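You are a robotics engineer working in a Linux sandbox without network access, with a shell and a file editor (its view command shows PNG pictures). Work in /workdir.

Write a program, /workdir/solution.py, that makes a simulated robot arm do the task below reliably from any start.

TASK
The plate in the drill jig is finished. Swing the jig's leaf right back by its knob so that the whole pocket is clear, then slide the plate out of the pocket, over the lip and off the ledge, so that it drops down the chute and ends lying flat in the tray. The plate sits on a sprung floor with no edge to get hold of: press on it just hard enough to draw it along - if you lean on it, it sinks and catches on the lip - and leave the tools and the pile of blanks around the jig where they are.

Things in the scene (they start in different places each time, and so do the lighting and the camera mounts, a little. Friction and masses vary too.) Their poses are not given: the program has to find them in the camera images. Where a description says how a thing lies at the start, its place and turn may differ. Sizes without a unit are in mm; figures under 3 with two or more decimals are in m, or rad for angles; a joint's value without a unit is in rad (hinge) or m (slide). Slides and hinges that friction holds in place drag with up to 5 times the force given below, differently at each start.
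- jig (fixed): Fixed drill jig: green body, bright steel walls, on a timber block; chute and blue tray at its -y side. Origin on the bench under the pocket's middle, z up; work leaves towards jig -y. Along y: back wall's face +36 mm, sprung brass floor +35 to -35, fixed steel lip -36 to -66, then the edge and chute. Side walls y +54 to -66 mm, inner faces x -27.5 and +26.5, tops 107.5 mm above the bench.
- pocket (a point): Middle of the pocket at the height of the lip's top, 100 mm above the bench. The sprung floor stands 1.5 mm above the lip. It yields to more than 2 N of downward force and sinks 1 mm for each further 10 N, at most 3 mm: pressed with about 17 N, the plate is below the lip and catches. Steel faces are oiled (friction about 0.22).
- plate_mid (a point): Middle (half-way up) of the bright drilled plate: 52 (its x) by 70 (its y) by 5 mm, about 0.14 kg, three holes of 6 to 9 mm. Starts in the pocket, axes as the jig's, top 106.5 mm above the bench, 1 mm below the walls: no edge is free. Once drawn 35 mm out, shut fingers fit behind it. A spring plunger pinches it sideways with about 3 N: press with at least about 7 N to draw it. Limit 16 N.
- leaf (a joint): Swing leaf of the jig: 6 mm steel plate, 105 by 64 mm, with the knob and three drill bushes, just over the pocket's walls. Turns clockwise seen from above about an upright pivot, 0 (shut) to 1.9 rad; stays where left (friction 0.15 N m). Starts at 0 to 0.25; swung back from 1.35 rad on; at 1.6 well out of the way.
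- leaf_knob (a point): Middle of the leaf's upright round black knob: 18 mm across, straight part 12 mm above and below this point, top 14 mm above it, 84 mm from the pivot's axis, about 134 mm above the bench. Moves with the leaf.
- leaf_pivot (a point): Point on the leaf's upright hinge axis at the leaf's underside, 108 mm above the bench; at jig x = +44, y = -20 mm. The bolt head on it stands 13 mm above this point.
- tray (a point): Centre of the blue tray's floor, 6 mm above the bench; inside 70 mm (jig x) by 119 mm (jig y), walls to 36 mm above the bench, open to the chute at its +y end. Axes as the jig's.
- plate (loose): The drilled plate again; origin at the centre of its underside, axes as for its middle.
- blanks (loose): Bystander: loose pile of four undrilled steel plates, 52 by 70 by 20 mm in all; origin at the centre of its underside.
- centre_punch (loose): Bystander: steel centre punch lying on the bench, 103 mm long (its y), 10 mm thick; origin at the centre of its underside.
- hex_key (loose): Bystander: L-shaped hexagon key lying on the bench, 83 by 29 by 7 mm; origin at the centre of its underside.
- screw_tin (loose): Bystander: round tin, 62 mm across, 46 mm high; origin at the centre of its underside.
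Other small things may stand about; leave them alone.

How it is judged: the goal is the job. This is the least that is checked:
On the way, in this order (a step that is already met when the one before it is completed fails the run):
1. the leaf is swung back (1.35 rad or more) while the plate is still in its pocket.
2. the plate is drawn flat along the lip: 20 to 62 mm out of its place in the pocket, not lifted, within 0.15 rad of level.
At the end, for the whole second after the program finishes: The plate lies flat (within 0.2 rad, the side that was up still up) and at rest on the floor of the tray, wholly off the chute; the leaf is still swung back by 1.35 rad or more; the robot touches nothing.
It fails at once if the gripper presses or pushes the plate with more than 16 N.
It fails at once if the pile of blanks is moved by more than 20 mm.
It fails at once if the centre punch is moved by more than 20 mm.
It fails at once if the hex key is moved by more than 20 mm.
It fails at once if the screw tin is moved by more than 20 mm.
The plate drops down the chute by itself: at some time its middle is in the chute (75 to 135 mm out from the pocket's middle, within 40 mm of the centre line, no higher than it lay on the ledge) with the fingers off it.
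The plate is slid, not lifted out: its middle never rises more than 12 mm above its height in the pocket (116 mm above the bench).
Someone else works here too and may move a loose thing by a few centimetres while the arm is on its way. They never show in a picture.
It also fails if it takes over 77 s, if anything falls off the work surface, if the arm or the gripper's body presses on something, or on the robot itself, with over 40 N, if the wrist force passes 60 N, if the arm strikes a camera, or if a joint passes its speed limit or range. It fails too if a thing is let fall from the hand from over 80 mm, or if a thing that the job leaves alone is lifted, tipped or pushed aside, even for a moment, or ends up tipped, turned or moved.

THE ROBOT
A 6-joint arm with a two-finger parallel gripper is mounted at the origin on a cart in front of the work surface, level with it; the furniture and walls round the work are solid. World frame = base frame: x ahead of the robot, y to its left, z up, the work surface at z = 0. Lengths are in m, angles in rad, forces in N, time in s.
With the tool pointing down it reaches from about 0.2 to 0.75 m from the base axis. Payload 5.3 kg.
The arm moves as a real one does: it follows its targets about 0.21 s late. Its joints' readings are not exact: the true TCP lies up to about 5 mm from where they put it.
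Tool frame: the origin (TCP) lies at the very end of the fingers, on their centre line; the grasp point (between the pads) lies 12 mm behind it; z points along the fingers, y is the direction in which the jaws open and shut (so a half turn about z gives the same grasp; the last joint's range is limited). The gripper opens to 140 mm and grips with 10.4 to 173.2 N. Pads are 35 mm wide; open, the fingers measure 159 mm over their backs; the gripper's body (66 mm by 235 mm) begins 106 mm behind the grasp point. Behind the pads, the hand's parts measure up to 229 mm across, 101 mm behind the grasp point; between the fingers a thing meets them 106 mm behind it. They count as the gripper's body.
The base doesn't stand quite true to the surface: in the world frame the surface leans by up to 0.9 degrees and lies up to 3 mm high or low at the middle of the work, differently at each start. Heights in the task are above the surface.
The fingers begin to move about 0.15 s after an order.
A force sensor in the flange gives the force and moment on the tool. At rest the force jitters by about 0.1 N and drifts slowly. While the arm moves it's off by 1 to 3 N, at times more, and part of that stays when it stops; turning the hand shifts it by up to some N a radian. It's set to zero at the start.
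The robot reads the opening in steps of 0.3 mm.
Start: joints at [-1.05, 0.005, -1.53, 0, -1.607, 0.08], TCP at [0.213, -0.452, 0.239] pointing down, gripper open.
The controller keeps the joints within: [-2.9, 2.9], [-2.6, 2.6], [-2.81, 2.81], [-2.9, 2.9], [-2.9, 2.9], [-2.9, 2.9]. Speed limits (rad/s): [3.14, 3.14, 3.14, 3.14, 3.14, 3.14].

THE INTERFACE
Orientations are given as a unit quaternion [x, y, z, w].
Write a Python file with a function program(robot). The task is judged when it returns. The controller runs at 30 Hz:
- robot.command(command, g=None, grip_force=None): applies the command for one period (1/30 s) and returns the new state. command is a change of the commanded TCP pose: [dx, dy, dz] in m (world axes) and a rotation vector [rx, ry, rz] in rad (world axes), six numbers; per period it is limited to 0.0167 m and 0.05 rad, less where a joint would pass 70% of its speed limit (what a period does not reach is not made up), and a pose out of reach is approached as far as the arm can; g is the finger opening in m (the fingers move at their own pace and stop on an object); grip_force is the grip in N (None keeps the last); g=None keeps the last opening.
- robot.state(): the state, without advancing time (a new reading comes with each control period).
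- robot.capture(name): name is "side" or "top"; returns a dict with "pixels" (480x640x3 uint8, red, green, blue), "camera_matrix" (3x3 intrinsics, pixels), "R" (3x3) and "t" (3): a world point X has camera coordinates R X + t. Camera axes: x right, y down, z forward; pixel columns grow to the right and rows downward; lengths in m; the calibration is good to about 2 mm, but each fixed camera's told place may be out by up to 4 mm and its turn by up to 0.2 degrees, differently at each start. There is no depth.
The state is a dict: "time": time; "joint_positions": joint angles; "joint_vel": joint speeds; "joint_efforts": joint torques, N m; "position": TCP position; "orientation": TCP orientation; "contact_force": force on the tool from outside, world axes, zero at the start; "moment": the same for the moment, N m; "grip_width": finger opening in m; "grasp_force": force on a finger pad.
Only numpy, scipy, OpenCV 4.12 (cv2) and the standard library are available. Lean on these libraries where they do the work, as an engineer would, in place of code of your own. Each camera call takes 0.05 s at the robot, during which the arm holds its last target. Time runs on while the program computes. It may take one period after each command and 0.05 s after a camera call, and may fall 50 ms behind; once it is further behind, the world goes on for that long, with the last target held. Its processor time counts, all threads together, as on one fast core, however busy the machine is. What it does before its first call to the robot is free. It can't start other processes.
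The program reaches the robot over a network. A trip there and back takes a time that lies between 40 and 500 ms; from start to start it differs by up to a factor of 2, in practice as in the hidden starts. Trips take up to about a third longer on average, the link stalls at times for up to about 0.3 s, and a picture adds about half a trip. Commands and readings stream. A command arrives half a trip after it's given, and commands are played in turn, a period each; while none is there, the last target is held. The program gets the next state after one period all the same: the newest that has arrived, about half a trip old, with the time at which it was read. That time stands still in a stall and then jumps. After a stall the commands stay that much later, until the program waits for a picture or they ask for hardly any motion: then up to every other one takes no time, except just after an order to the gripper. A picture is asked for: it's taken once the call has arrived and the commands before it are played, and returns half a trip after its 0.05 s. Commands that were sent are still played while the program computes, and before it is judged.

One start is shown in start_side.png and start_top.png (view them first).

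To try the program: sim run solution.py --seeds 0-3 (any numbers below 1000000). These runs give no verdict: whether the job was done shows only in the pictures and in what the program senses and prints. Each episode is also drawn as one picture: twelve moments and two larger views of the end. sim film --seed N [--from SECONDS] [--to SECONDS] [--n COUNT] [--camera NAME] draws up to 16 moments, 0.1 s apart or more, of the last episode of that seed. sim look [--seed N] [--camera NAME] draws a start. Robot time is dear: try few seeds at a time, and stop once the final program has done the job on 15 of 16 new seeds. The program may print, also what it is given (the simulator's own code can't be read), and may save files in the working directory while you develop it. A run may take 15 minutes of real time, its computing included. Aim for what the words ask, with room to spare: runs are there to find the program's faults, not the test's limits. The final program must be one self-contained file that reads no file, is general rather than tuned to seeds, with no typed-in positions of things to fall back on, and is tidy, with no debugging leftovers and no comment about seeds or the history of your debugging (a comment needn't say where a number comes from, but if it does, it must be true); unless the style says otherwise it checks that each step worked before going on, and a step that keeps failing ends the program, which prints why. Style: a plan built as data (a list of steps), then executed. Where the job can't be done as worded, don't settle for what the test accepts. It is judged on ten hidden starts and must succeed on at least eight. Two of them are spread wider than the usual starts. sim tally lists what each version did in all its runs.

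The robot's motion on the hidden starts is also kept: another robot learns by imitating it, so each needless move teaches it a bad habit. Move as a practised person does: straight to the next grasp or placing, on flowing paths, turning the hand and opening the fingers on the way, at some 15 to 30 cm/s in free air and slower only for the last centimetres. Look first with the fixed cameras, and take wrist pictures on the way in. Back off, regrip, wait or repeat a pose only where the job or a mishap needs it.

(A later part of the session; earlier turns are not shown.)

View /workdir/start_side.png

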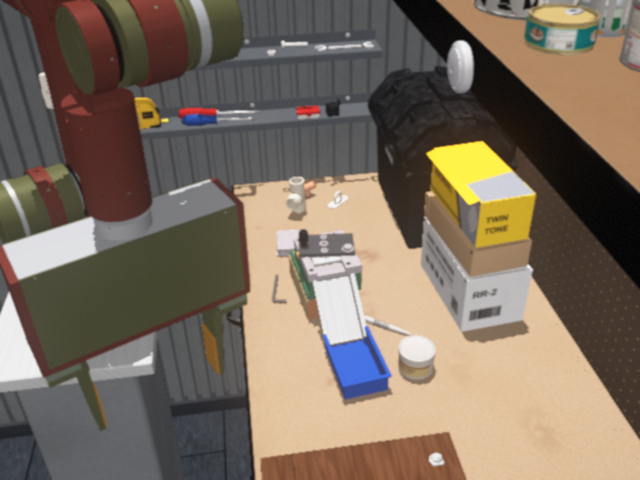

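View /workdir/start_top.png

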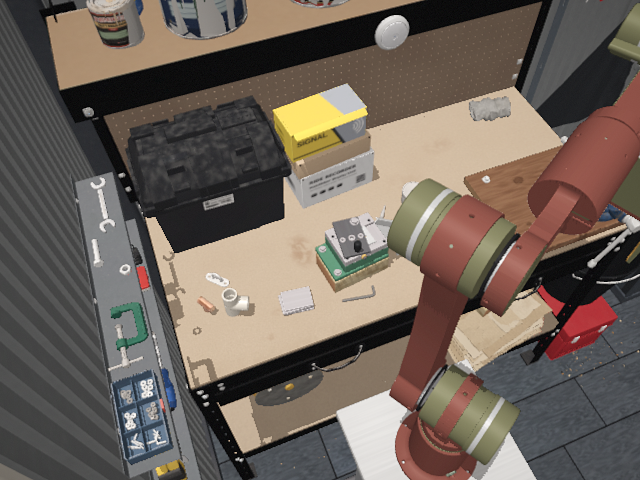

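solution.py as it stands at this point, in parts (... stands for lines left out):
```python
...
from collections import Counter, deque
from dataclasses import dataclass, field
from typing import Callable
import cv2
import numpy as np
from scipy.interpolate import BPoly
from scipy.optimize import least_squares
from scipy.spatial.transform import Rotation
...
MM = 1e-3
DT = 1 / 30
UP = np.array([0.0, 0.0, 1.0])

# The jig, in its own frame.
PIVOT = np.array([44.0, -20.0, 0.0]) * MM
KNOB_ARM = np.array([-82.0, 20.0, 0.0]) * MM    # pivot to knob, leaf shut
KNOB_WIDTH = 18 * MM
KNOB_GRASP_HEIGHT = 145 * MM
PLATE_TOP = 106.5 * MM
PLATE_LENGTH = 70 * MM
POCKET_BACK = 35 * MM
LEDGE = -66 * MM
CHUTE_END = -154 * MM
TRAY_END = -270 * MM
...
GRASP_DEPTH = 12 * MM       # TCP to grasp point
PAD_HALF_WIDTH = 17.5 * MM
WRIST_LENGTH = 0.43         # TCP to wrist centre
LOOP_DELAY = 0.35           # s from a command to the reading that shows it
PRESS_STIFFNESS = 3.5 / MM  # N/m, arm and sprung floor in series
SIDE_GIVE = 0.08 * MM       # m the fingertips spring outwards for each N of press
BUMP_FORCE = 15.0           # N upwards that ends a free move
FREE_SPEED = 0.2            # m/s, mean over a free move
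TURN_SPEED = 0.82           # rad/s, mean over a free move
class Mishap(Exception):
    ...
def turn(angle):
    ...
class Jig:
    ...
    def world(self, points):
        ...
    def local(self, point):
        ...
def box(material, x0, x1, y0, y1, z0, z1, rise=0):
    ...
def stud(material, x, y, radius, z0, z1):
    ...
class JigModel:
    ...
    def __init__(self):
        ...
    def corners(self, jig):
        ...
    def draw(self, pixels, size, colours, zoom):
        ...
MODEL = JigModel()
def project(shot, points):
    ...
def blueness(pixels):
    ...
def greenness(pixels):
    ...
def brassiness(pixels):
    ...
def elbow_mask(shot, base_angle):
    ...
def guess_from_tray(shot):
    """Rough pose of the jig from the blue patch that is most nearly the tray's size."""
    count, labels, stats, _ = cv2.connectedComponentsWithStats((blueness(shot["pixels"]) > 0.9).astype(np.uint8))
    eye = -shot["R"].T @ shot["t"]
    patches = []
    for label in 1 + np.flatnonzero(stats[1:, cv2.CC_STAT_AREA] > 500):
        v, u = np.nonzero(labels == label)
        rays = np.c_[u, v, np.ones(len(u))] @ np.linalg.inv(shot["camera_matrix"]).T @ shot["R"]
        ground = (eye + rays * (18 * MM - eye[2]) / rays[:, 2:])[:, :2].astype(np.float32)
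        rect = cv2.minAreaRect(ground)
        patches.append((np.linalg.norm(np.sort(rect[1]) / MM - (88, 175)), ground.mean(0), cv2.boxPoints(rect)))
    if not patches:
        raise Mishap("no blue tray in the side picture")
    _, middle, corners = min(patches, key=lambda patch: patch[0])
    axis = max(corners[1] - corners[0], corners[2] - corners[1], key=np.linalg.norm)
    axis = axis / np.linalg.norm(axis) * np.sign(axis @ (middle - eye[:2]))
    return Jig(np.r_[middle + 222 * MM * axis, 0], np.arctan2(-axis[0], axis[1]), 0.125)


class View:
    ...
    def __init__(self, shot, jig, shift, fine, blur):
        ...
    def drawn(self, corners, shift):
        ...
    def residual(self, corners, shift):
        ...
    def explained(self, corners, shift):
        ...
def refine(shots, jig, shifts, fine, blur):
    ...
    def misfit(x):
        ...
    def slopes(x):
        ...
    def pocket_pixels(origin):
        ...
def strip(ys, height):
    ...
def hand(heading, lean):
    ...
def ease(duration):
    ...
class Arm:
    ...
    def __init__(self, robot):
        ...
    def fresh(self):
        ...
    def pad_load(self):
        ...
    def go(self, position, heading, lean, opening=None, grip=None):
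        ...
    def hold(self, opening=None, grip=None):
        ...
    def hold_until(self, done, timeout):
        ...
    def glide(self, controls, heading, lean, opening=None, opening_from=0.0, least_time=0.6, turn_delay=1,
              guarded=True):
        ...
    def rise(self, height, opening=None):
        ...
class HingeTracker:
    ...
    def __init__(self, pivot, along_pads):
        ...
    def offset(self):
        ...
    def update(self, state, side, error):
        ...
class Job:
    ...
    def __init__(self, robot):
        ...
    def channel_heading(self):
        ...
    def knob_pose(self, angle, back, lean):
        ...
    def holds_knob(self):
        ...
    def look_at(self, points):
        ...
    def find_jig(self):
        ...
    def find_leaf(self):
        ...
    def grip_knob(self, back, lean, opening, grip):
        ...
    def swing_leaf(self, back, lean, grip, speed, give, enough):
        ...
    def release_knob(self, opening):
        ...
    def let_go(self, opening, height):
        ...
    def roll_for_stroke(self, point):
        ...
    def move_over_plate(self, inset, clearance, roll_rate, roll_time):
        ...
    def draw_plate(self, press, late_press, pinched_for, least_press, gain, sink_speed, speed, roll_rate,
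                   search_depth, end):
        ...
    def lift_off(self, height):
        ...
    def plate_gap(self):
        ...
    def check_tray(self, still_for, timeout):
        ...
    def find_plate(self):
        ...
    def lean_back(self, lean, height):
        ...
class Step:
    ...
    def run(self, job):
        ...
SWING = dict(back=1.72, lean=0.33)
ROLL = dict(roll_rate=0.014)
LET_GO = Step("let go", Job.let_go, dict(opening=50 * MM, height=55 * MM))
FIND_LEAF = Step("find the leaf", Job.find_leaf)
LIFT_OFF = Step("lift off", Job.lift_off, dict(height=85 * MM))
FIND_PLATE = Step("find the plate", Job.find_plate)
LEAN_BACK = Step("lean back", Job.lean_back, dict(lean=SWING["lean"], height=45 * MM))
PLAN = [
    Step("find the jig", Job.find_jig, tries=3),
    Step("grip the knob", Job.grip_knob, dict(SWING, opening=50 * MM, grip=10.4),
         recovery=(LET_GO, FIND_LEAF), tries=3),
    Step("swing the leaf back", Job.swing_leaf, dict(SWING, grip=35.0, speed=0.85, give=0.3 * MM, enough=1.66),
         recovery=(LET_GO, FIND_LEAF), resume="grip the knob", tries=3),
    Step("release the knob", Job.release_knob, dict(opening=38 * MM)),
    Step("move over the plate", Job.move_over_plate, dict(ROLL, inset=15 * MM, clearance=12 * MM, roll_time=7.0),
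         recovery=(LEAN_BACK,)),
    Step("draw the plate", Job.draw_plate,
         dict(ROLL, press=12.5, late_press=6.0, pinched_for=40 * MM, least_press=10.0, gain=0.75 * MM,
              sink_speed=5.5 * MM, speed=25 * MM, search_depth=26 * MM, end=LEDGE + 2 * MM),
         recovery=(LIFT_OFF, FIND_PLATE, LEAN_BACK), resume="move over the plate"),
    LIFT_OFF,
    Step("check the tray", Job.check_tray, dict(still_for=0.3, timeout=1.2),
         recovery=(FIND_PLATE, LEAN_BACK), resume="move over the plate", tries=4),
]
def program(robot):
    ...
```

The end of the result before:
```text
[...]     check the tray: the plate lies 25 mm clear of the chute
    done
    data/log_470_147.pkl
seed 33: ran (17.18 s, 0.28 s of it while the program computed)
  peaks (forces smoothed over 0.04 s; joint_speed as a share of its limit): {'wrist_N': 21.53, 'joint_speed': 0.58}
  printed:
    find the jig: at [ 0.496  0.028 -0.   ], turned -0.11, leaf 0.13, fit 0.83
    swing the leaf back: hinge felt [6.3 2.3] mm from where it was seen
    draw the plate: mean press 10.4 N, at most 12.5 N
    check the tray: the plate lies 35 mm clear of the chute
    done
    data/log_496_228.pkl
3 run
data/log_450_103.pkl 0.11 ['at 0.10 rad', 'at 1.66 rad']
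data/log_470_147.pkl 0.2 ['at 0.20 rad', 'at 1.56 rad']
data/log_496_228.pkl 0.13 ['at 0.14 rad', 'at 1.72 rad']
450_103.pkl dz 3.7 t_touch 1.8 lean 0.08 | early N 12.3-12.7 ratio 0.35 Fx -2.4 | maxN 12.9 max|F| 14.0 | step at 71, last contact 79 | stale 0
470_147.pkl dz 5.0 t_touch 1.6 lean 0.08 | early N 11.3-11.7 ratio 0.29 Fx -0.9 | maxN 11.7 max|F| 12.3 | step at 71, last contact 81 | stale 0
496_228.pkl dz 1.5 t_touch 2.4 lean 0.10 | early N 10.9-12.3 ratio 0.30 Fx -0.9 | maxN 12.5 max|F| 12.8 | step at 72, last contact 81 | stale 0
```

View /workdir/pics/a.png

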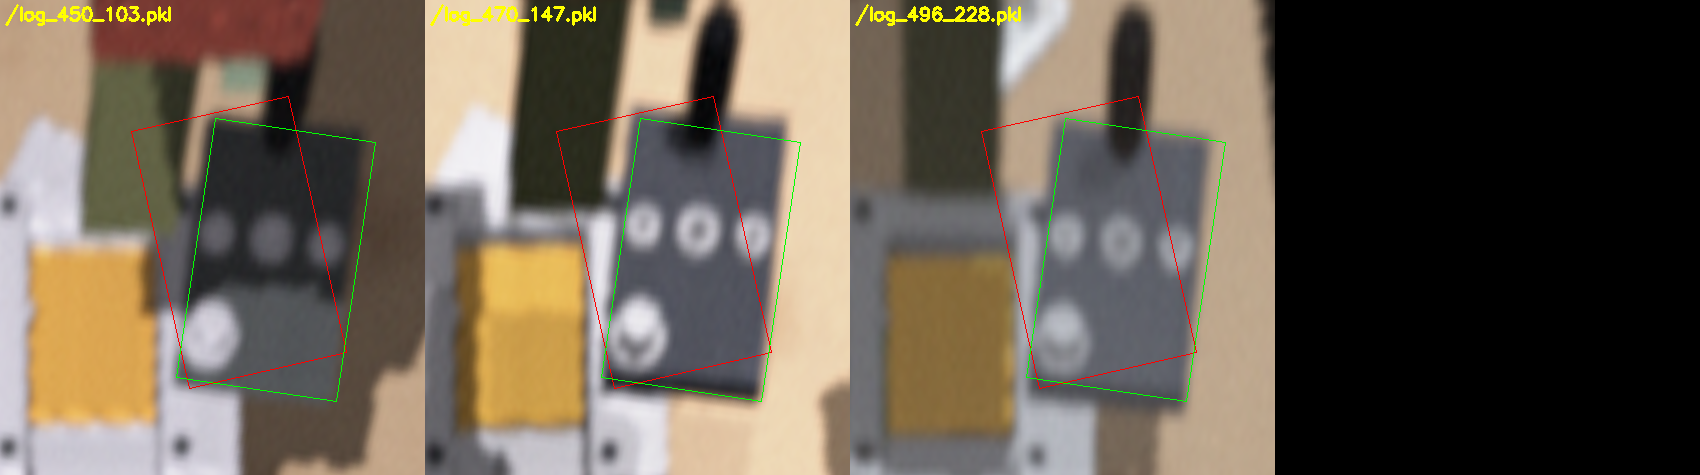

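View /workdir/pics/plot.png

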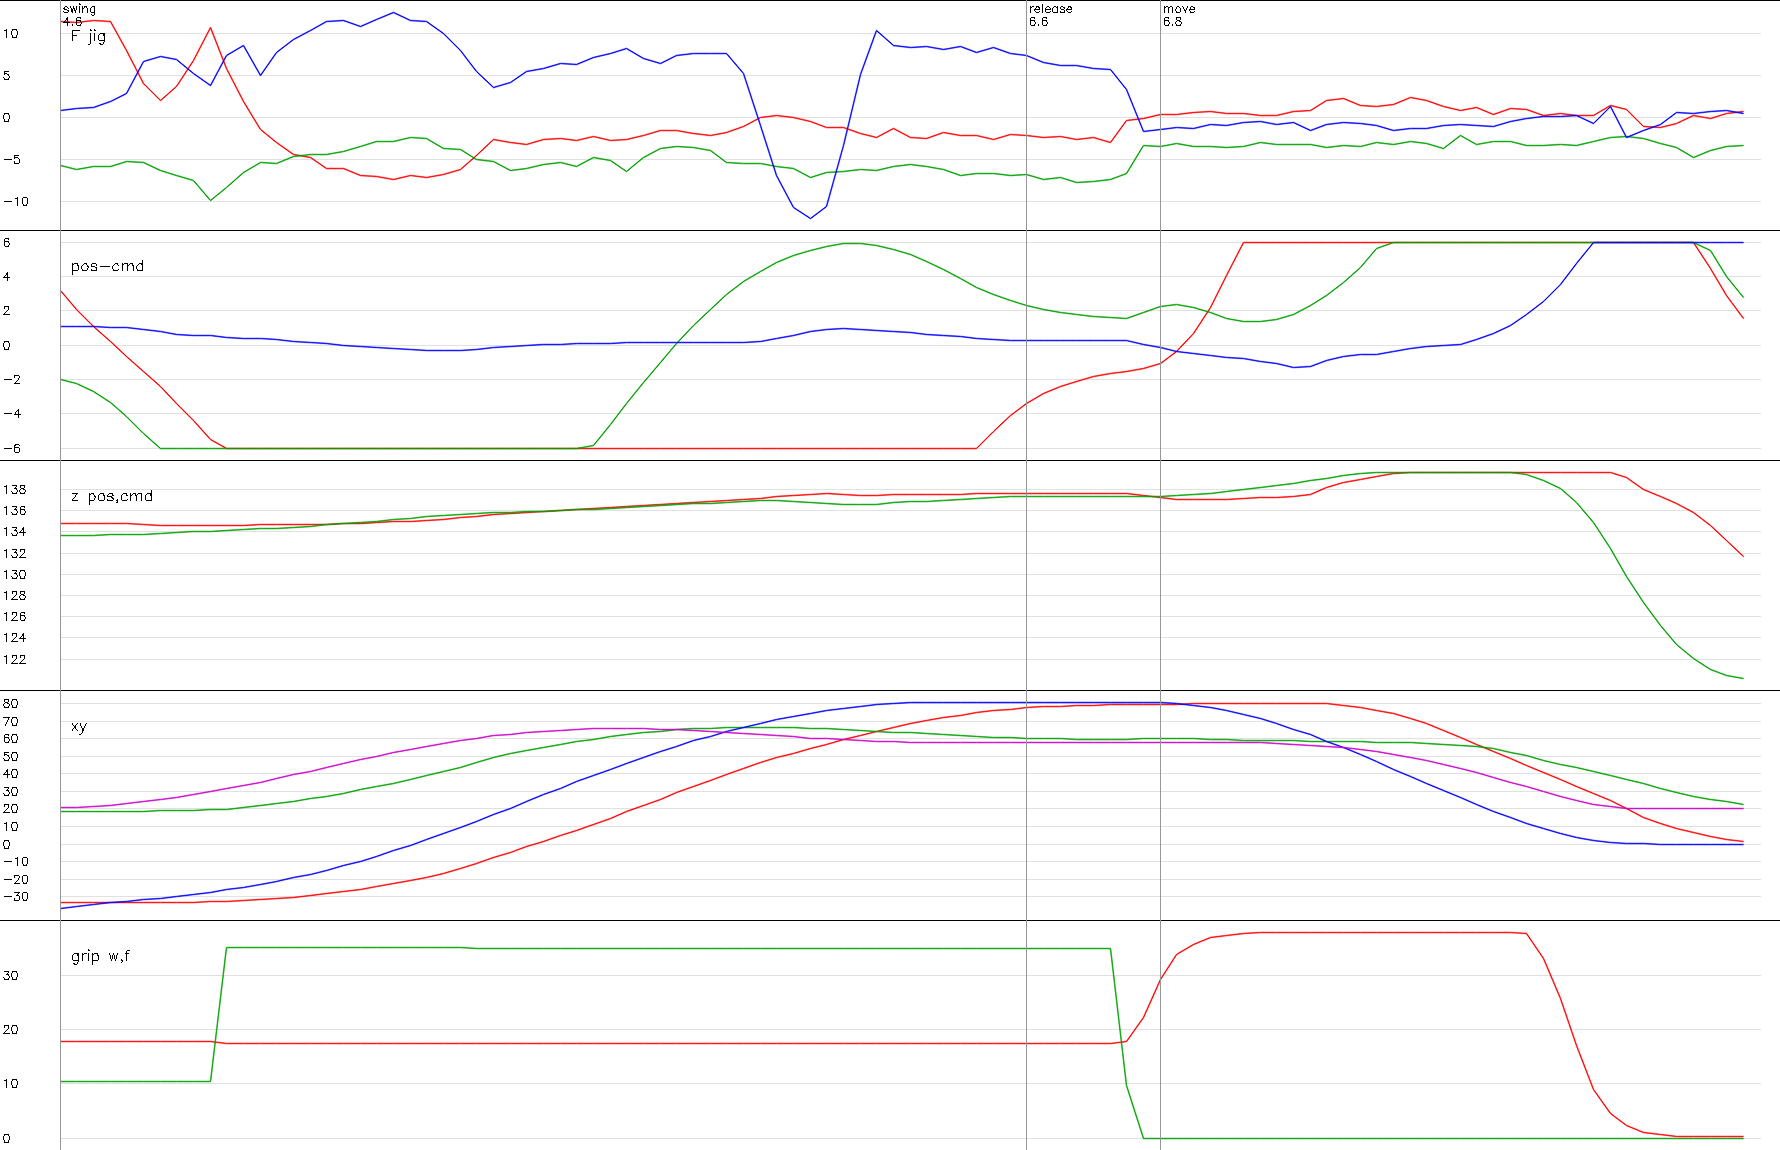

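```bash
cd /workdir; sed -i 's/KNOB_GRASP_HEIGHT = 145/KNOB_GRASP_HEIGHT = 142/; s/    count, labels, stats, _ = /    _, labels, stats, _ = /' solution.py; awk 'length>120{print FILENAME": "FNR}' solution.py; sed -n '1,50p;245,640p' solution.py
```

```text
solution.py: 359
"""Swing the drill jig's leaf back, then draw the plate out so that it drops into the tray.

The jig is found by fitting a solid model of it to both fixed cameras. The hand's path
round the hinge then tells where the jig is in the arm's own coordinates. The plate is
drawn off the ledge in one stroke, under force control, with the shut fingertips.
"""
from collections import Counter, deque
from dataclasses import dataclass, field
from typing import Callable

import cv2
import numpy as np
from scipy.interpolate import BPoly
from scipy.optimize import least_squares
from scipy.spatial.transform import Rotation

cv2.setNumThreads(1)

MM = 1e-3
DT = 1 / 30
UP = np.array([0.0, 0.0, 1.0])

# The jig, in its own frame.
PIVOT = np.array([44.0, -20.0, 0.0]) * MM
KNOB_ARM = np.array([-82.0, 20.0, 0.0]) * MM    # pivot to knob, leaf shut
KNOB_WIDTH = 18 * MM
KNOB_GRASP_HEIGHT = 142 * MM
PLATE_TOP = 106.5 * MM
PLATE_LENGTH = 70 * MM
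POCKET_BACK = 35 * MM
LEDGE = -66 * MM
CHUTE_END = -154 * MM
TRAY_END = -270 * MM

# The arm.
GRASP_DEPTH = 12 * MM       # TCP to grasp point
PAD_HALF_WIDTH = 17.5 * MM
WRIST_LENGTH = 0.43         # TCP to wrist centre
LOOP_DELAY = 0.35           # s from a command to the reading that shows it
PRESS_STIFFNESS = 3.5 / MM  # N/m, arm and sprung floor in series
SIDE_GIVE = 0.08 * MM       # m the fingertips spring outwards for each N of press
BUMP_FORCE = 15.0           # N upwards that ends a free move
FREE_SPEED = 0.2            # m/s, mean over a free move
TURN_SPEED = 0.82           # rad/s, mean over a free move


class Mishap(Exception):
    """A step did not have the effect it should."""


    steps = np.array([0.01, 0.03, 0.5, 0.5, 0.5, 0.5])  # yaw, leaf, a pixel shift for each picture

    def misfit(x):
        corners = MODEL.corners(Jig(jig.origin, *x[:2]))
        leaf_prior = [(x[1] - jig.leaf) * (3 if fine else 300)]
        return np.concatenate([v.residual(corners, s) for v, s in zip(views, x[2:].reshape(2, 2))] + [leaf_prior])

    def slopes(x):
        return np.column_stack([(misfit(x + e) - misfit(x - e)) / (2 * e.sum()) for e in np.diag(steps)])

    x = least_squares(misfit, np.r_[jig.yaw, jig.leaf, shifts.ravel()], slopes,
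                      x_scale=steps, max_nfev=6, xtol=1e-3, ftol=1e-3).x
    aligned, shifts = Jig(jig.origin, *x[:2]), x[2:].reshape(2, 2)
    scores = [v.explained(MODEL.corners(aligned), s) for v, s in zip(views, shifts)]

    def pocket_pixels(origin):
        return np.vstack([project(shot, origin + PLATE_TOP * UP) for shot in shots])

    seen = pocket_pixels(jig.origin) + shifts
    origin = least_squares(lambda o: np.r_[(seen - pocket_pixels(o)).ravel() / 1.8, o[2] / (2.5 * MM)], jig.origin).x
    return Jig(origin, *x[:2]), seen - pocket_pixels(origin), scores


def strip(ys, height):
    """Jig points across the channel's middle, one row for each y."""
    return np.array([[[x, y, height] for x in np.linspace(-16, 16, 9) * MM] for y in ys])


# ------------------------------------------------------------------ moving

def hand(heading, lean):
    """Fingers down, jaws along `heading`, tilted about the jaws' axis by `lean`."""
    return Rotation.from_euler("ZXY", [heading - np.pi / 2, 0, np.pi]) * Rotation.from_rotvec([0, lean, 0])


def ease(duration):
    """Progress from 0 to 1, a value for each period, starting and ending at rest."""
    count = int(np.ceil(duration / DT))
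    return 0.5 - 0.5 * np.cos(np.pi * np.arange(1, count + 1) / count)


class Arm:
    """Keeps the commanded pose and the newest reading."""

    def __init__(self, robot):
        self.robot, self.state = robot, robot.state()
        self.stalled = 0.0      # how long the link has been standing still
        self.backlog = 0.0      # how much later than usual commands may be played since a stall
        self.position, self.lean = self.state["position"].copy(), 0.0
        self.rotation = Rotation.from_quat(self.state["orientation"])
        jaws = self.rotation.apply([0, 1, 0])
        self.heading = np.arctan2(jaws[1], jaws[0]) % (2 * np.pi)

    @property
    def fresh(self):
        return self.stalled == 0

    @property
    def pad_load(self):
        """Load on both pads together; unlike the wrist sensor it does not drift."""
        return 2 * self.state["grasp_force"]

    def go(self, position, heading, lean, opening=None, grip=None):
        rotation = hand(heading, lean)
        change = np.r_[position - self.position, (rotation * self.rotation.inv()).as_rotvec()]
        state = self.robot.command(change, opening, grip)
        self.stalled = 0.0 if state["time"] > self.state["time"] else self.stalled + DT
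        self.state, self.backlog = state, max(self.backlog, self.stalled)
        self.position, self.heading, self.lean, self.rotation = np.array(position), heading, lean, rotation

    def hold(self, opening=None, grip=None):
        self.go(self.position, self.heading, self.lean, opening, grip)

    def hold_until(self, done, timeout):
        for _ in range(int(timeout / DT)):
            self.hold()
            if done():
                return True
        return False

    def glide(self, controls, heading, lean, opening=None, opening_from=0.0, least_time=0.6, turn_delay=1,
              guarded=True):
        """Follow a Bezier curve from here, turning the hand and working the fingers on the way."""
        curve = BPoly(np.array([self.position, *controls])[:, None], [0, 1])(np.linspace(0, 1, 200))
        arc = np.r_[0, np.cumsum(np.linalg.norm(np.diff(curve, axis=0), axis=1))]
        start = np.array([self.heading, self.lean])
        swivel = np.array([heading, lean]) - start
        for u in ease(max(arc[-1] / FREE_SPEED, np.linalg.norm(swivel) / TURN_SPEED, least_time)):
            point = [np.interp(u * arc[-1], arc, axis) for axis in curve.T]
            self.go(np.array(point), *(start + u ** turn_delay * swivel), opening if u >= opening_from else None)
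            if guarded and self.state["contact_force"][2] > BUMP_FORCE:
                raise Mishap("the hand came down on something")

    def rise(self, height, opening=None):
        self.glide([self.position + height * UP], self.heading, self.lean, opening, guarded=False)


class HingeTracker:
    """Recursive least squares for the hinge's offset, from hand poses with the knob between the pads.

    The unknowns are the hinge's x and y offsets and how far along the pads the knob sits.
    """

    def __init__(self, pivot, along_pads):
        self.pivot = pivot
        same_cause = np.r_[-along_pads[:2], 1] / (1.5 * MM)
        self.information = np.diag([1, 1, 0]) / (6 * MM) ** 2 + np.outer(same_cause, same_cause)
        self.evidence, self.estimate = np.zeros(3), np.zeros(3)

    @property
    def offset(self):
        return np.r_[self.estimate[:2], 0]

    def update(self, state, side, error):
        """Take in a reading; `side` is the pad that touches if the jaws are not quite home. Returns the knob's spoke."""
        rotation = Rotation.from_quat(state["orientation"])
        jaws = rotation.apply([0, 1, 0])
        along_pads = np.cross(UP, jaws)
        slack = max(state["grip_width"] - KNOB_WIDTH, 0) / 2
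        knob = state["position"] - rotation.apply([0, 0, GRASP_DEPTH]) + side * slack * jaws
        spoke = (knob + self.estimate[2] * along_pads - self.pivot - self.offset)[:2]
        outward = spoke / np.linalg.norm(spoke)
        row = np.r_[outward, -outward @ along_pads[:2]]
        excess = np.linalg.norm(spoke) - np.linalg.norm(KNOB_ARM) + row @ self.estimate
        self.information += np.outer(row, row) / error ** 2
        self.evidence += row * excess / error ** 2
        self.estimate = np.linalg.solve(self.information, self.evidence)
        return spoke


# ------------------------------------------------------------------ the steps

class Job:
    """The steps of the plan, and what they have found out so far."""

    def __init__(self, robot):
        self.robot, self.arm = robot, Arm(robot)
        self.seen = None                # the jig where the cameras put it
        self.jig = None                 # the jig where the arm feels it
        self.side_shift = None          # the side camera's error, pixels
        self.free_force = None          # the wrist's reading just before the fingers met the knob
        self.plate_back = POCKET_BACK   # jig y of the plate's back edge

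    @property
    def channel_heading(self):
        """Heading of jaws that lie along the pocket; of the two, the one the last joint can reach."""
        return self.jig.yaw + 1.5 * np.pi

    def knob_pose(self, angle, back, lean):
        """Hand on the knob at a leaf angle. It leans behind the knob, so away from the shelf once the leaf is back."""
        heading = self.channel_heading + back - angle
        grasp = self.jig.world(PIVOT + turn(-angle) @ KNOB_ARM + KNOB_GRASP_HEIGHT * UP)
        return grasp + hand(heading, lean).apply([0, 0, GRASP_DEPTH]), heading

    def holds_knob(self):
        state = self.arm.state
        return state["grasp_force"] > 4 and state["grip_width"] > KNOB_WIDTH - 2.5 * MM

    def look_at(self, points):
        """Colours in a new side picture at a grid of jig points."""
        shot = self.robot.capture("side")
        pixels = project(shot, self.seen.world(points.reshape(-1, 3))) + self.side_shift
        return cv2.remap(shot["pixels"], pixels.reshape(len(points), -1, 2).astype(np.float32), None, cv2.INTER_LINEAR)

    def find_jig(self):
        shots = [self.robot.capture(name) for name in ("side", "top")]
        for shot in shots:
            shot["hidden"] = elbow_mask(shot, self.arm.state["joint_positions"][0])
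        jig, shifts = guess_from_tray(shots[0]), np.zeros((2, 2))
        for fine, blur in ((False, 3.0), (True, 1.5), (True, 0.7)):
            jig, shifts, scores = refine(shots, jig, shifts, fine, blur)
        if max(scores) < 0.4 or np.abs(shifts).max() > 7 or not -0.15 < jig.leaf < 0.5:
            raise Mishap("the jig's model does not fit the pictures")
        self.seen, self.side_shift = jig, shifts[0]
        self.jig = Jig(jig.origin, jig.yaw, jig.leaf)
        return f"at {jig.origin.round(3)}, turned {jig.yaw:.2f}, leaf {jig.leaf:.2f}, fit {min(scores):.2f}"

    def find_leaf(self):
        """The leaf's angle is the one at which its three bushes stand out most from the dark steel beside them."""
        angles = np.arange(-0.04, 1.95, 0.02)
        marks = np.array([[x, y, 115] for y in (-21.5, 0, 21.5) for x in (-5, 5, -14, 14)]) * MM
        colours = self.look_at(np.array([PIVOT + (marks - PIVOT) @ turn(-a).T for a in angles]))
        light = np.log(colours.mean(2) + 10).reshape(len(angles), 3, 4)
        contrast = np.tanh(3 * (light[..., :2].min(2) - light[..., 2:].max(2))).clip(0).mean(1)
        if contrast.max() < 0.2:
            raise Mishap("the leaf cannot be seen")
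        self.jig.leaf = angles[np.argmax(contrast)]
        return f"at {self.jig.leaf:.2f} rad"

    def grip_knob(self, back, lean, opening, grip):
        arm = self.arm
        goal, heading = self.knob_pose(self.jig.leaf, back, lean)
        fingers = hand(heading, lean).apply([0, 0, 1])
        reach = min(0.12, np.linalg.norm(goal - arm.position))
        arm.glide([goal - reach * fingers, goal - 0.6 * reach * fingers, goal], heading, lean, opening)
        arm.hold_until(lambda: np.linalg.norm(arm.state["position"] - goal) < 8 * MM, 1.0)
        arm.hold(0.0, grip)
        self.free_force, widths = arm.state["contact_force"], deque(maxlen=3)
        for _ in range(int(2 / DT)):
            arm.hold()
            if arm.pad_load < 1:
                self.free_force = arm.state["contact_force"]
            elif arm.fresh:
                widths.append(arm.state["grip_width"])
                if len(widths) == widths.maxlen and np.ptp(widths) < 1 * MM:
                    break
        if not self.holds_knob():
            raise Mishap("the knob is not between the fingers")

    def swing_leaf(self, back, lean, grip, speed, give, enough):
        """Carry the knob round the hinge, giving way vertically so that the pads keep their hold on it."""
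        arm, jig = self.arm, self.jig
        jaws = arm.rotation.apply([0, 1, 0])
        side = np.sign((arm.state["contact_force"] - self.free_force) @ jaws)
        hinge = HingeTracker(jig.world(PIVOT), np.cross(UP, jaws))
        hinge.update(arm.state, side, 0.7 * MM)
        first, correction, lift = jig.leaf, np.zeros(3), 0.0
        angles = first + (back - first) * ease(max((back - first) / speed, 0.6))
        for count, angle in enumerate(np.r_[angles, np.full(int(1.5 / DT), back)]):
            position, heading = self.knob_pose(angle, back, lean)
            along_pads = np.cross(UP, hand(heading, lean).apply([0, 1, 0]))
            correction += 0.25 * (hinge.offset - hinge.estimate[2] * along_pads - correction)
            if arm.fresh:
                lift = np.clip(lift + give * (arm.state["contact_force"] - self.free_force)[2] * DT, -6 * MM, 6 * MM)
            arm.go(position + correction + lift * UP, heading, lean, grip=grip if count == 8 else None)
            if arm.state["grip_width"] < KNOB_WIDTH - 4 * MM:
                raise Mishap("the knob slipped out of the fingers")
            if arm.fresh and self.holds_knob():
                spoke = hinge.update(arm.state, side, 2 * MM)
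                shut = turn(jig.yaw) @ KNOB_ARM
                jig.leaf = np.angle(complex(*shut[:2]) / complex(*spoke))
            if count >= len(angles) - 1 and jig.leaf > enough:
                break
        jig.origin = jig.origin + hinge.offset
        if jig.leaf <= enough:
            raise Mishap(f"the leaf stopped at {jig.leaf:.2f} rad")
        return f"hinge felt {(hinge.offset[:2] / MM).round(1)} mm from where it was seen"

    def release_knob(self, opening):
        arm = self.arm
        arm.hold(opening)
        if not arm.hold_until(lambda: arm.state["grip_width"] > KNOB_WIDTH + 4 * MM, 1.5):
            raise Mishap("the fingers did not open")

    def let_go(self, opening, height):
        self.release_knob(opening)
        self.arm.rise(height)
        self.arm.hold_until(lambda: np.linalg.norm(self.arm.state["position"] - self.arm.position) < 5 * MM, 1.0)

    def roll_for_stroke(self, point):
        """Roll per metre of stroke that keeps the wrist from being drawn towards the base."""
        return max(0.0, point[:2] @ turn(self.jig.yaw)[:2, 1] / np.linalg.norm(point[:2])) / WRIST_LENGTH

    def move_over_plate(self, inset, clearance, roll_rate, roll_time):
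        """Slip sideways off the knob and bring the shut fingertips over the plate's back end.

        The hand arrives with as much lean left as the stroke will use up, and already rolling.
        """
        arm, jig = self.arm, self.jig
        y = self.plate_back - inset
        lean = roll_rate * roll_time + (y - LEDGE) * self.roll_for_stroke(jig.world([0, (y + LEDGE) / 2, 0]))
        goal = jig.world([0, y, PLATE_TOP + clearance + PAD_HALF_WIDTH * lean])
        aside = jig.world(jig.local(arm.position) * [0.3, 1, 1]) + 5 * MM * UP
        above = goal + 20 * MM * UP
        arm.glide([aside, above, above, goal], self.channel_heading, lean,
                  opening=0.0, opening_from=0.45, least_time=1.2, turn_delay=4)

    def draw_plate(self, press, late_press, pinched_for, least_press, gain, sink_speed, speed, roll_rate,
                   search_depth, end):
        """Come down on the plate and draw it until the fingertips reach jig y = `end`.

        The shoulder and elbow have much dry friction: if one sticks or reverses while the other moves, the
        press jumps by tens of newtons. A slow roll of the hand keeps both sliding one way throughout.
        """
        arm = self.arm
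        across, back, _ = turn(self.jig.yaw).T
        start, first_lean = arm.position, arm.lean
        stroke = self.jig.local(start)[1] - end
        depth = travelled = pace = drift = 0.0
        depths = [0.0]
        free_forces = deque([arm.state["contact_force"]], maxlen=10)
        loads = []
        for _ in range(int(12 / DT)):
            force = arm.state["contact_force"] - np.median(free_forces, axis=0)
            load = max(arm.pad_load, force[2] - 3)
            touched = load > 0.5 or bool(loads)
            if not touched:
                free_forces.append(arm.state["contact_force"])
            if loads or load > least_press:
                loads.append(load)
                pace = min(speed, pace + speed * DT / 0.3)
                travelled += pace * DT
            not_yet_felt = depth - depths[-round((LOOP_DELAY + arm.backlog) / DT):][0]
            expected = load + PRESS_STIFFNESS * not_yet_felt if touched else 0.0
            if arm.fresh:
                wanted = np.interp(travelled, [pinched_for, pinched_for + 12 * MM], [press, late_press])
                depth += min(gain * (wanted - expected), sink_speed) * DT
                drift += 0.3 * gain * (force @ across) * DT * touched
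            depths.append(depth)
            lean = arm.lean - (roll_rate + pace * self.roll_for_stroke(arm.position)) * DT
            on_edge = PAD_HALF_WIDTH * (abs(lean) - abs(first_lean))
            sideways = np.clip(drift - SIDE_GIVE * expected, -3 * MM, 3 * MM)
            arm.go(start - travelled * back + sideways * across + (on_edge - depth) * UP, arm.heading, lean)
            if travelled >= stroke:
                return f"mean press {np.mean(loads):.1f} N, at most {max(loads):.1f} N"
            if depth > search_depth:
                break
        raise Mishap("the fingers could not get a steady press on the plate")

    def lift_off(self, height):
        self.arm.rise(height)
        if not self.arm.hold_until(lambda: self.arm.pad_load < 0.5, 1.0):
            raise Mishap("the fingers still touch something")

    def plate_gap(self):
        """Width of the blue that shows between the chute and a plate in the tray; None if there is no such gap."""
        ys = np.arange(CHUTE_END - 2 * MM, TRAY_END + 38 * MM, -MM)
        bare = np.median(blueness(self.look_at(strip(ys, 11 * MM))), axis=1) > 0.5
        covered = ~bare & np.logical_or.accumulate(bare)
        return CHUTE_END - ys[covered][0] if bare[:12].any() and covered.sum() >= 10 else None

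    def check_tray(self, still_for, timeout):
        """Watch until the plate lies still in the tray, clear of the chute."""
        began = since = self.robot.state()["time"]
        resting = None
        while True:
            gap, now = self.plate_gap(), self.robot.state()["time"]
            if gap is None or resting is None or abs(gap - resting) > 2.5 * MM:
                resting, since = gap, now
            elif now - since >= still_for:
                return f"the plate lies {gap / MM:.0f} mm clear of the chute"
            if now - began > (timeout if gap is None else 2 * timeout):
                raise Mishap("the plate is not lying in the tray")

    def find_plate(self):
        """The brass floor shows as far as the plate has been drawn."""
        ys = np.arange(POCKET_BACK - 4 * MM, LEDGE, -MM)
        brass = np.median(brassiness(self.look_at(strip(ys, PLATE_TOP))), axis=1)
        self.plate_back = ys[brass > 0.5].min(initial=POCKET_BACK)
        if self.plate_back < LEDGE + PLATE_LENGTH / 2 - 6 * MM:
            raise Mishap("the plate has left the ledge, so it cannot be drawn again")
        return f"drawn {(POCKET_BACK - self.plate_back) / MM:.0f} mm so far"

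    def lean_back(self, lean, height):
        self.arm.glide([self.jig.world([0, self.plate_back, PLATE_TOP + height])], self.channel_heading, lean,
                       least_time=0.9, guarded=False)


# ------------------------------------------------------------------ the plan

@dataclass
class Step:
    """An action of the Job with its settings. The action checks its own effect and raises Mishap if it is wanting.

    After a mishap the `recovery` steps are run and the plan resumes at the step named `resume`.
    """
    name: str
    action: Callable
    settings: dict = field(default_factory=dict)
    recovery: tuple = ()
    resume: str = ""
    tries: int = 2

    def run(self, job):
        note = self.action(job, **self.settings)
        if note:
            print(f"{self.name}: {note}")


SWING = dict(back=1.72, lean=0.33)
ROLL = dict(roll_rate=0.014)

LET_GO = Step("let go", Job.let_go, dict(opening=50 * MM, height=55 * MM))
FIND_LEAF = Step("find the leaf", Job.find_leaf)
LIFT_OFF = Step("lift off", Job.lift_off, dict(height=85 * MM))
FIND_PLATE = Step("find the plate", Job.find_plate)
LEAN_BACK = Step("lean back", Job.lean_back, dict(lean=SWING["lean"], height=45 * MM))

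PLAN = [
    Step("find the jig", Job.find_jig, tries=3),
    Step("grip the knob", Job.grip_knob, dict(SWING, opening=50 * MM, grip=10.4),
         recovery=(LET_GO, FIND_LEAF), tries=3),
    Step("swing the leaf back", Job.swing_leaf, dict(SWING, grip=35.0, speed=0.85, give=0.3 * MM, enough=1.66),
         recovery=(LET_GO, FIND_LEAF), resume="grip the knob", tries=3),
    Step("release the knob", Job.release_knob, dict(opening=38 * MM)),
    Step("move over the plate", Job.move_over_plate, dict(ROLL, inset=15 * MM, clearance=12 * MM, roll_time=7.0),
         recovery=(LEAN_BACK,)),
    Step("draw the plate", Job.draw_plate,
         dict(ROLL, press=12.5, late_press=6.0, pinched_for=40 * MM, least_press=10.0, gain=0.75 * MM,
              sink_speed=5.5 * MM, speed=25 * MM, search_depth=26 * MM, end=LEDGE + 2 * MM),
         recovery=(LIFT_OFF, FIND_PLATE, LEAN_BACK), resume="move over the plate"),
    LIFT_OFF,
    Step("check the tray", Job.check_tray, dict(still_for=0.3, timeout=1.2),
         recovery=(FIND_PLATE, LEAN_BACK), resume="move over the plate", tries=4),
]
```

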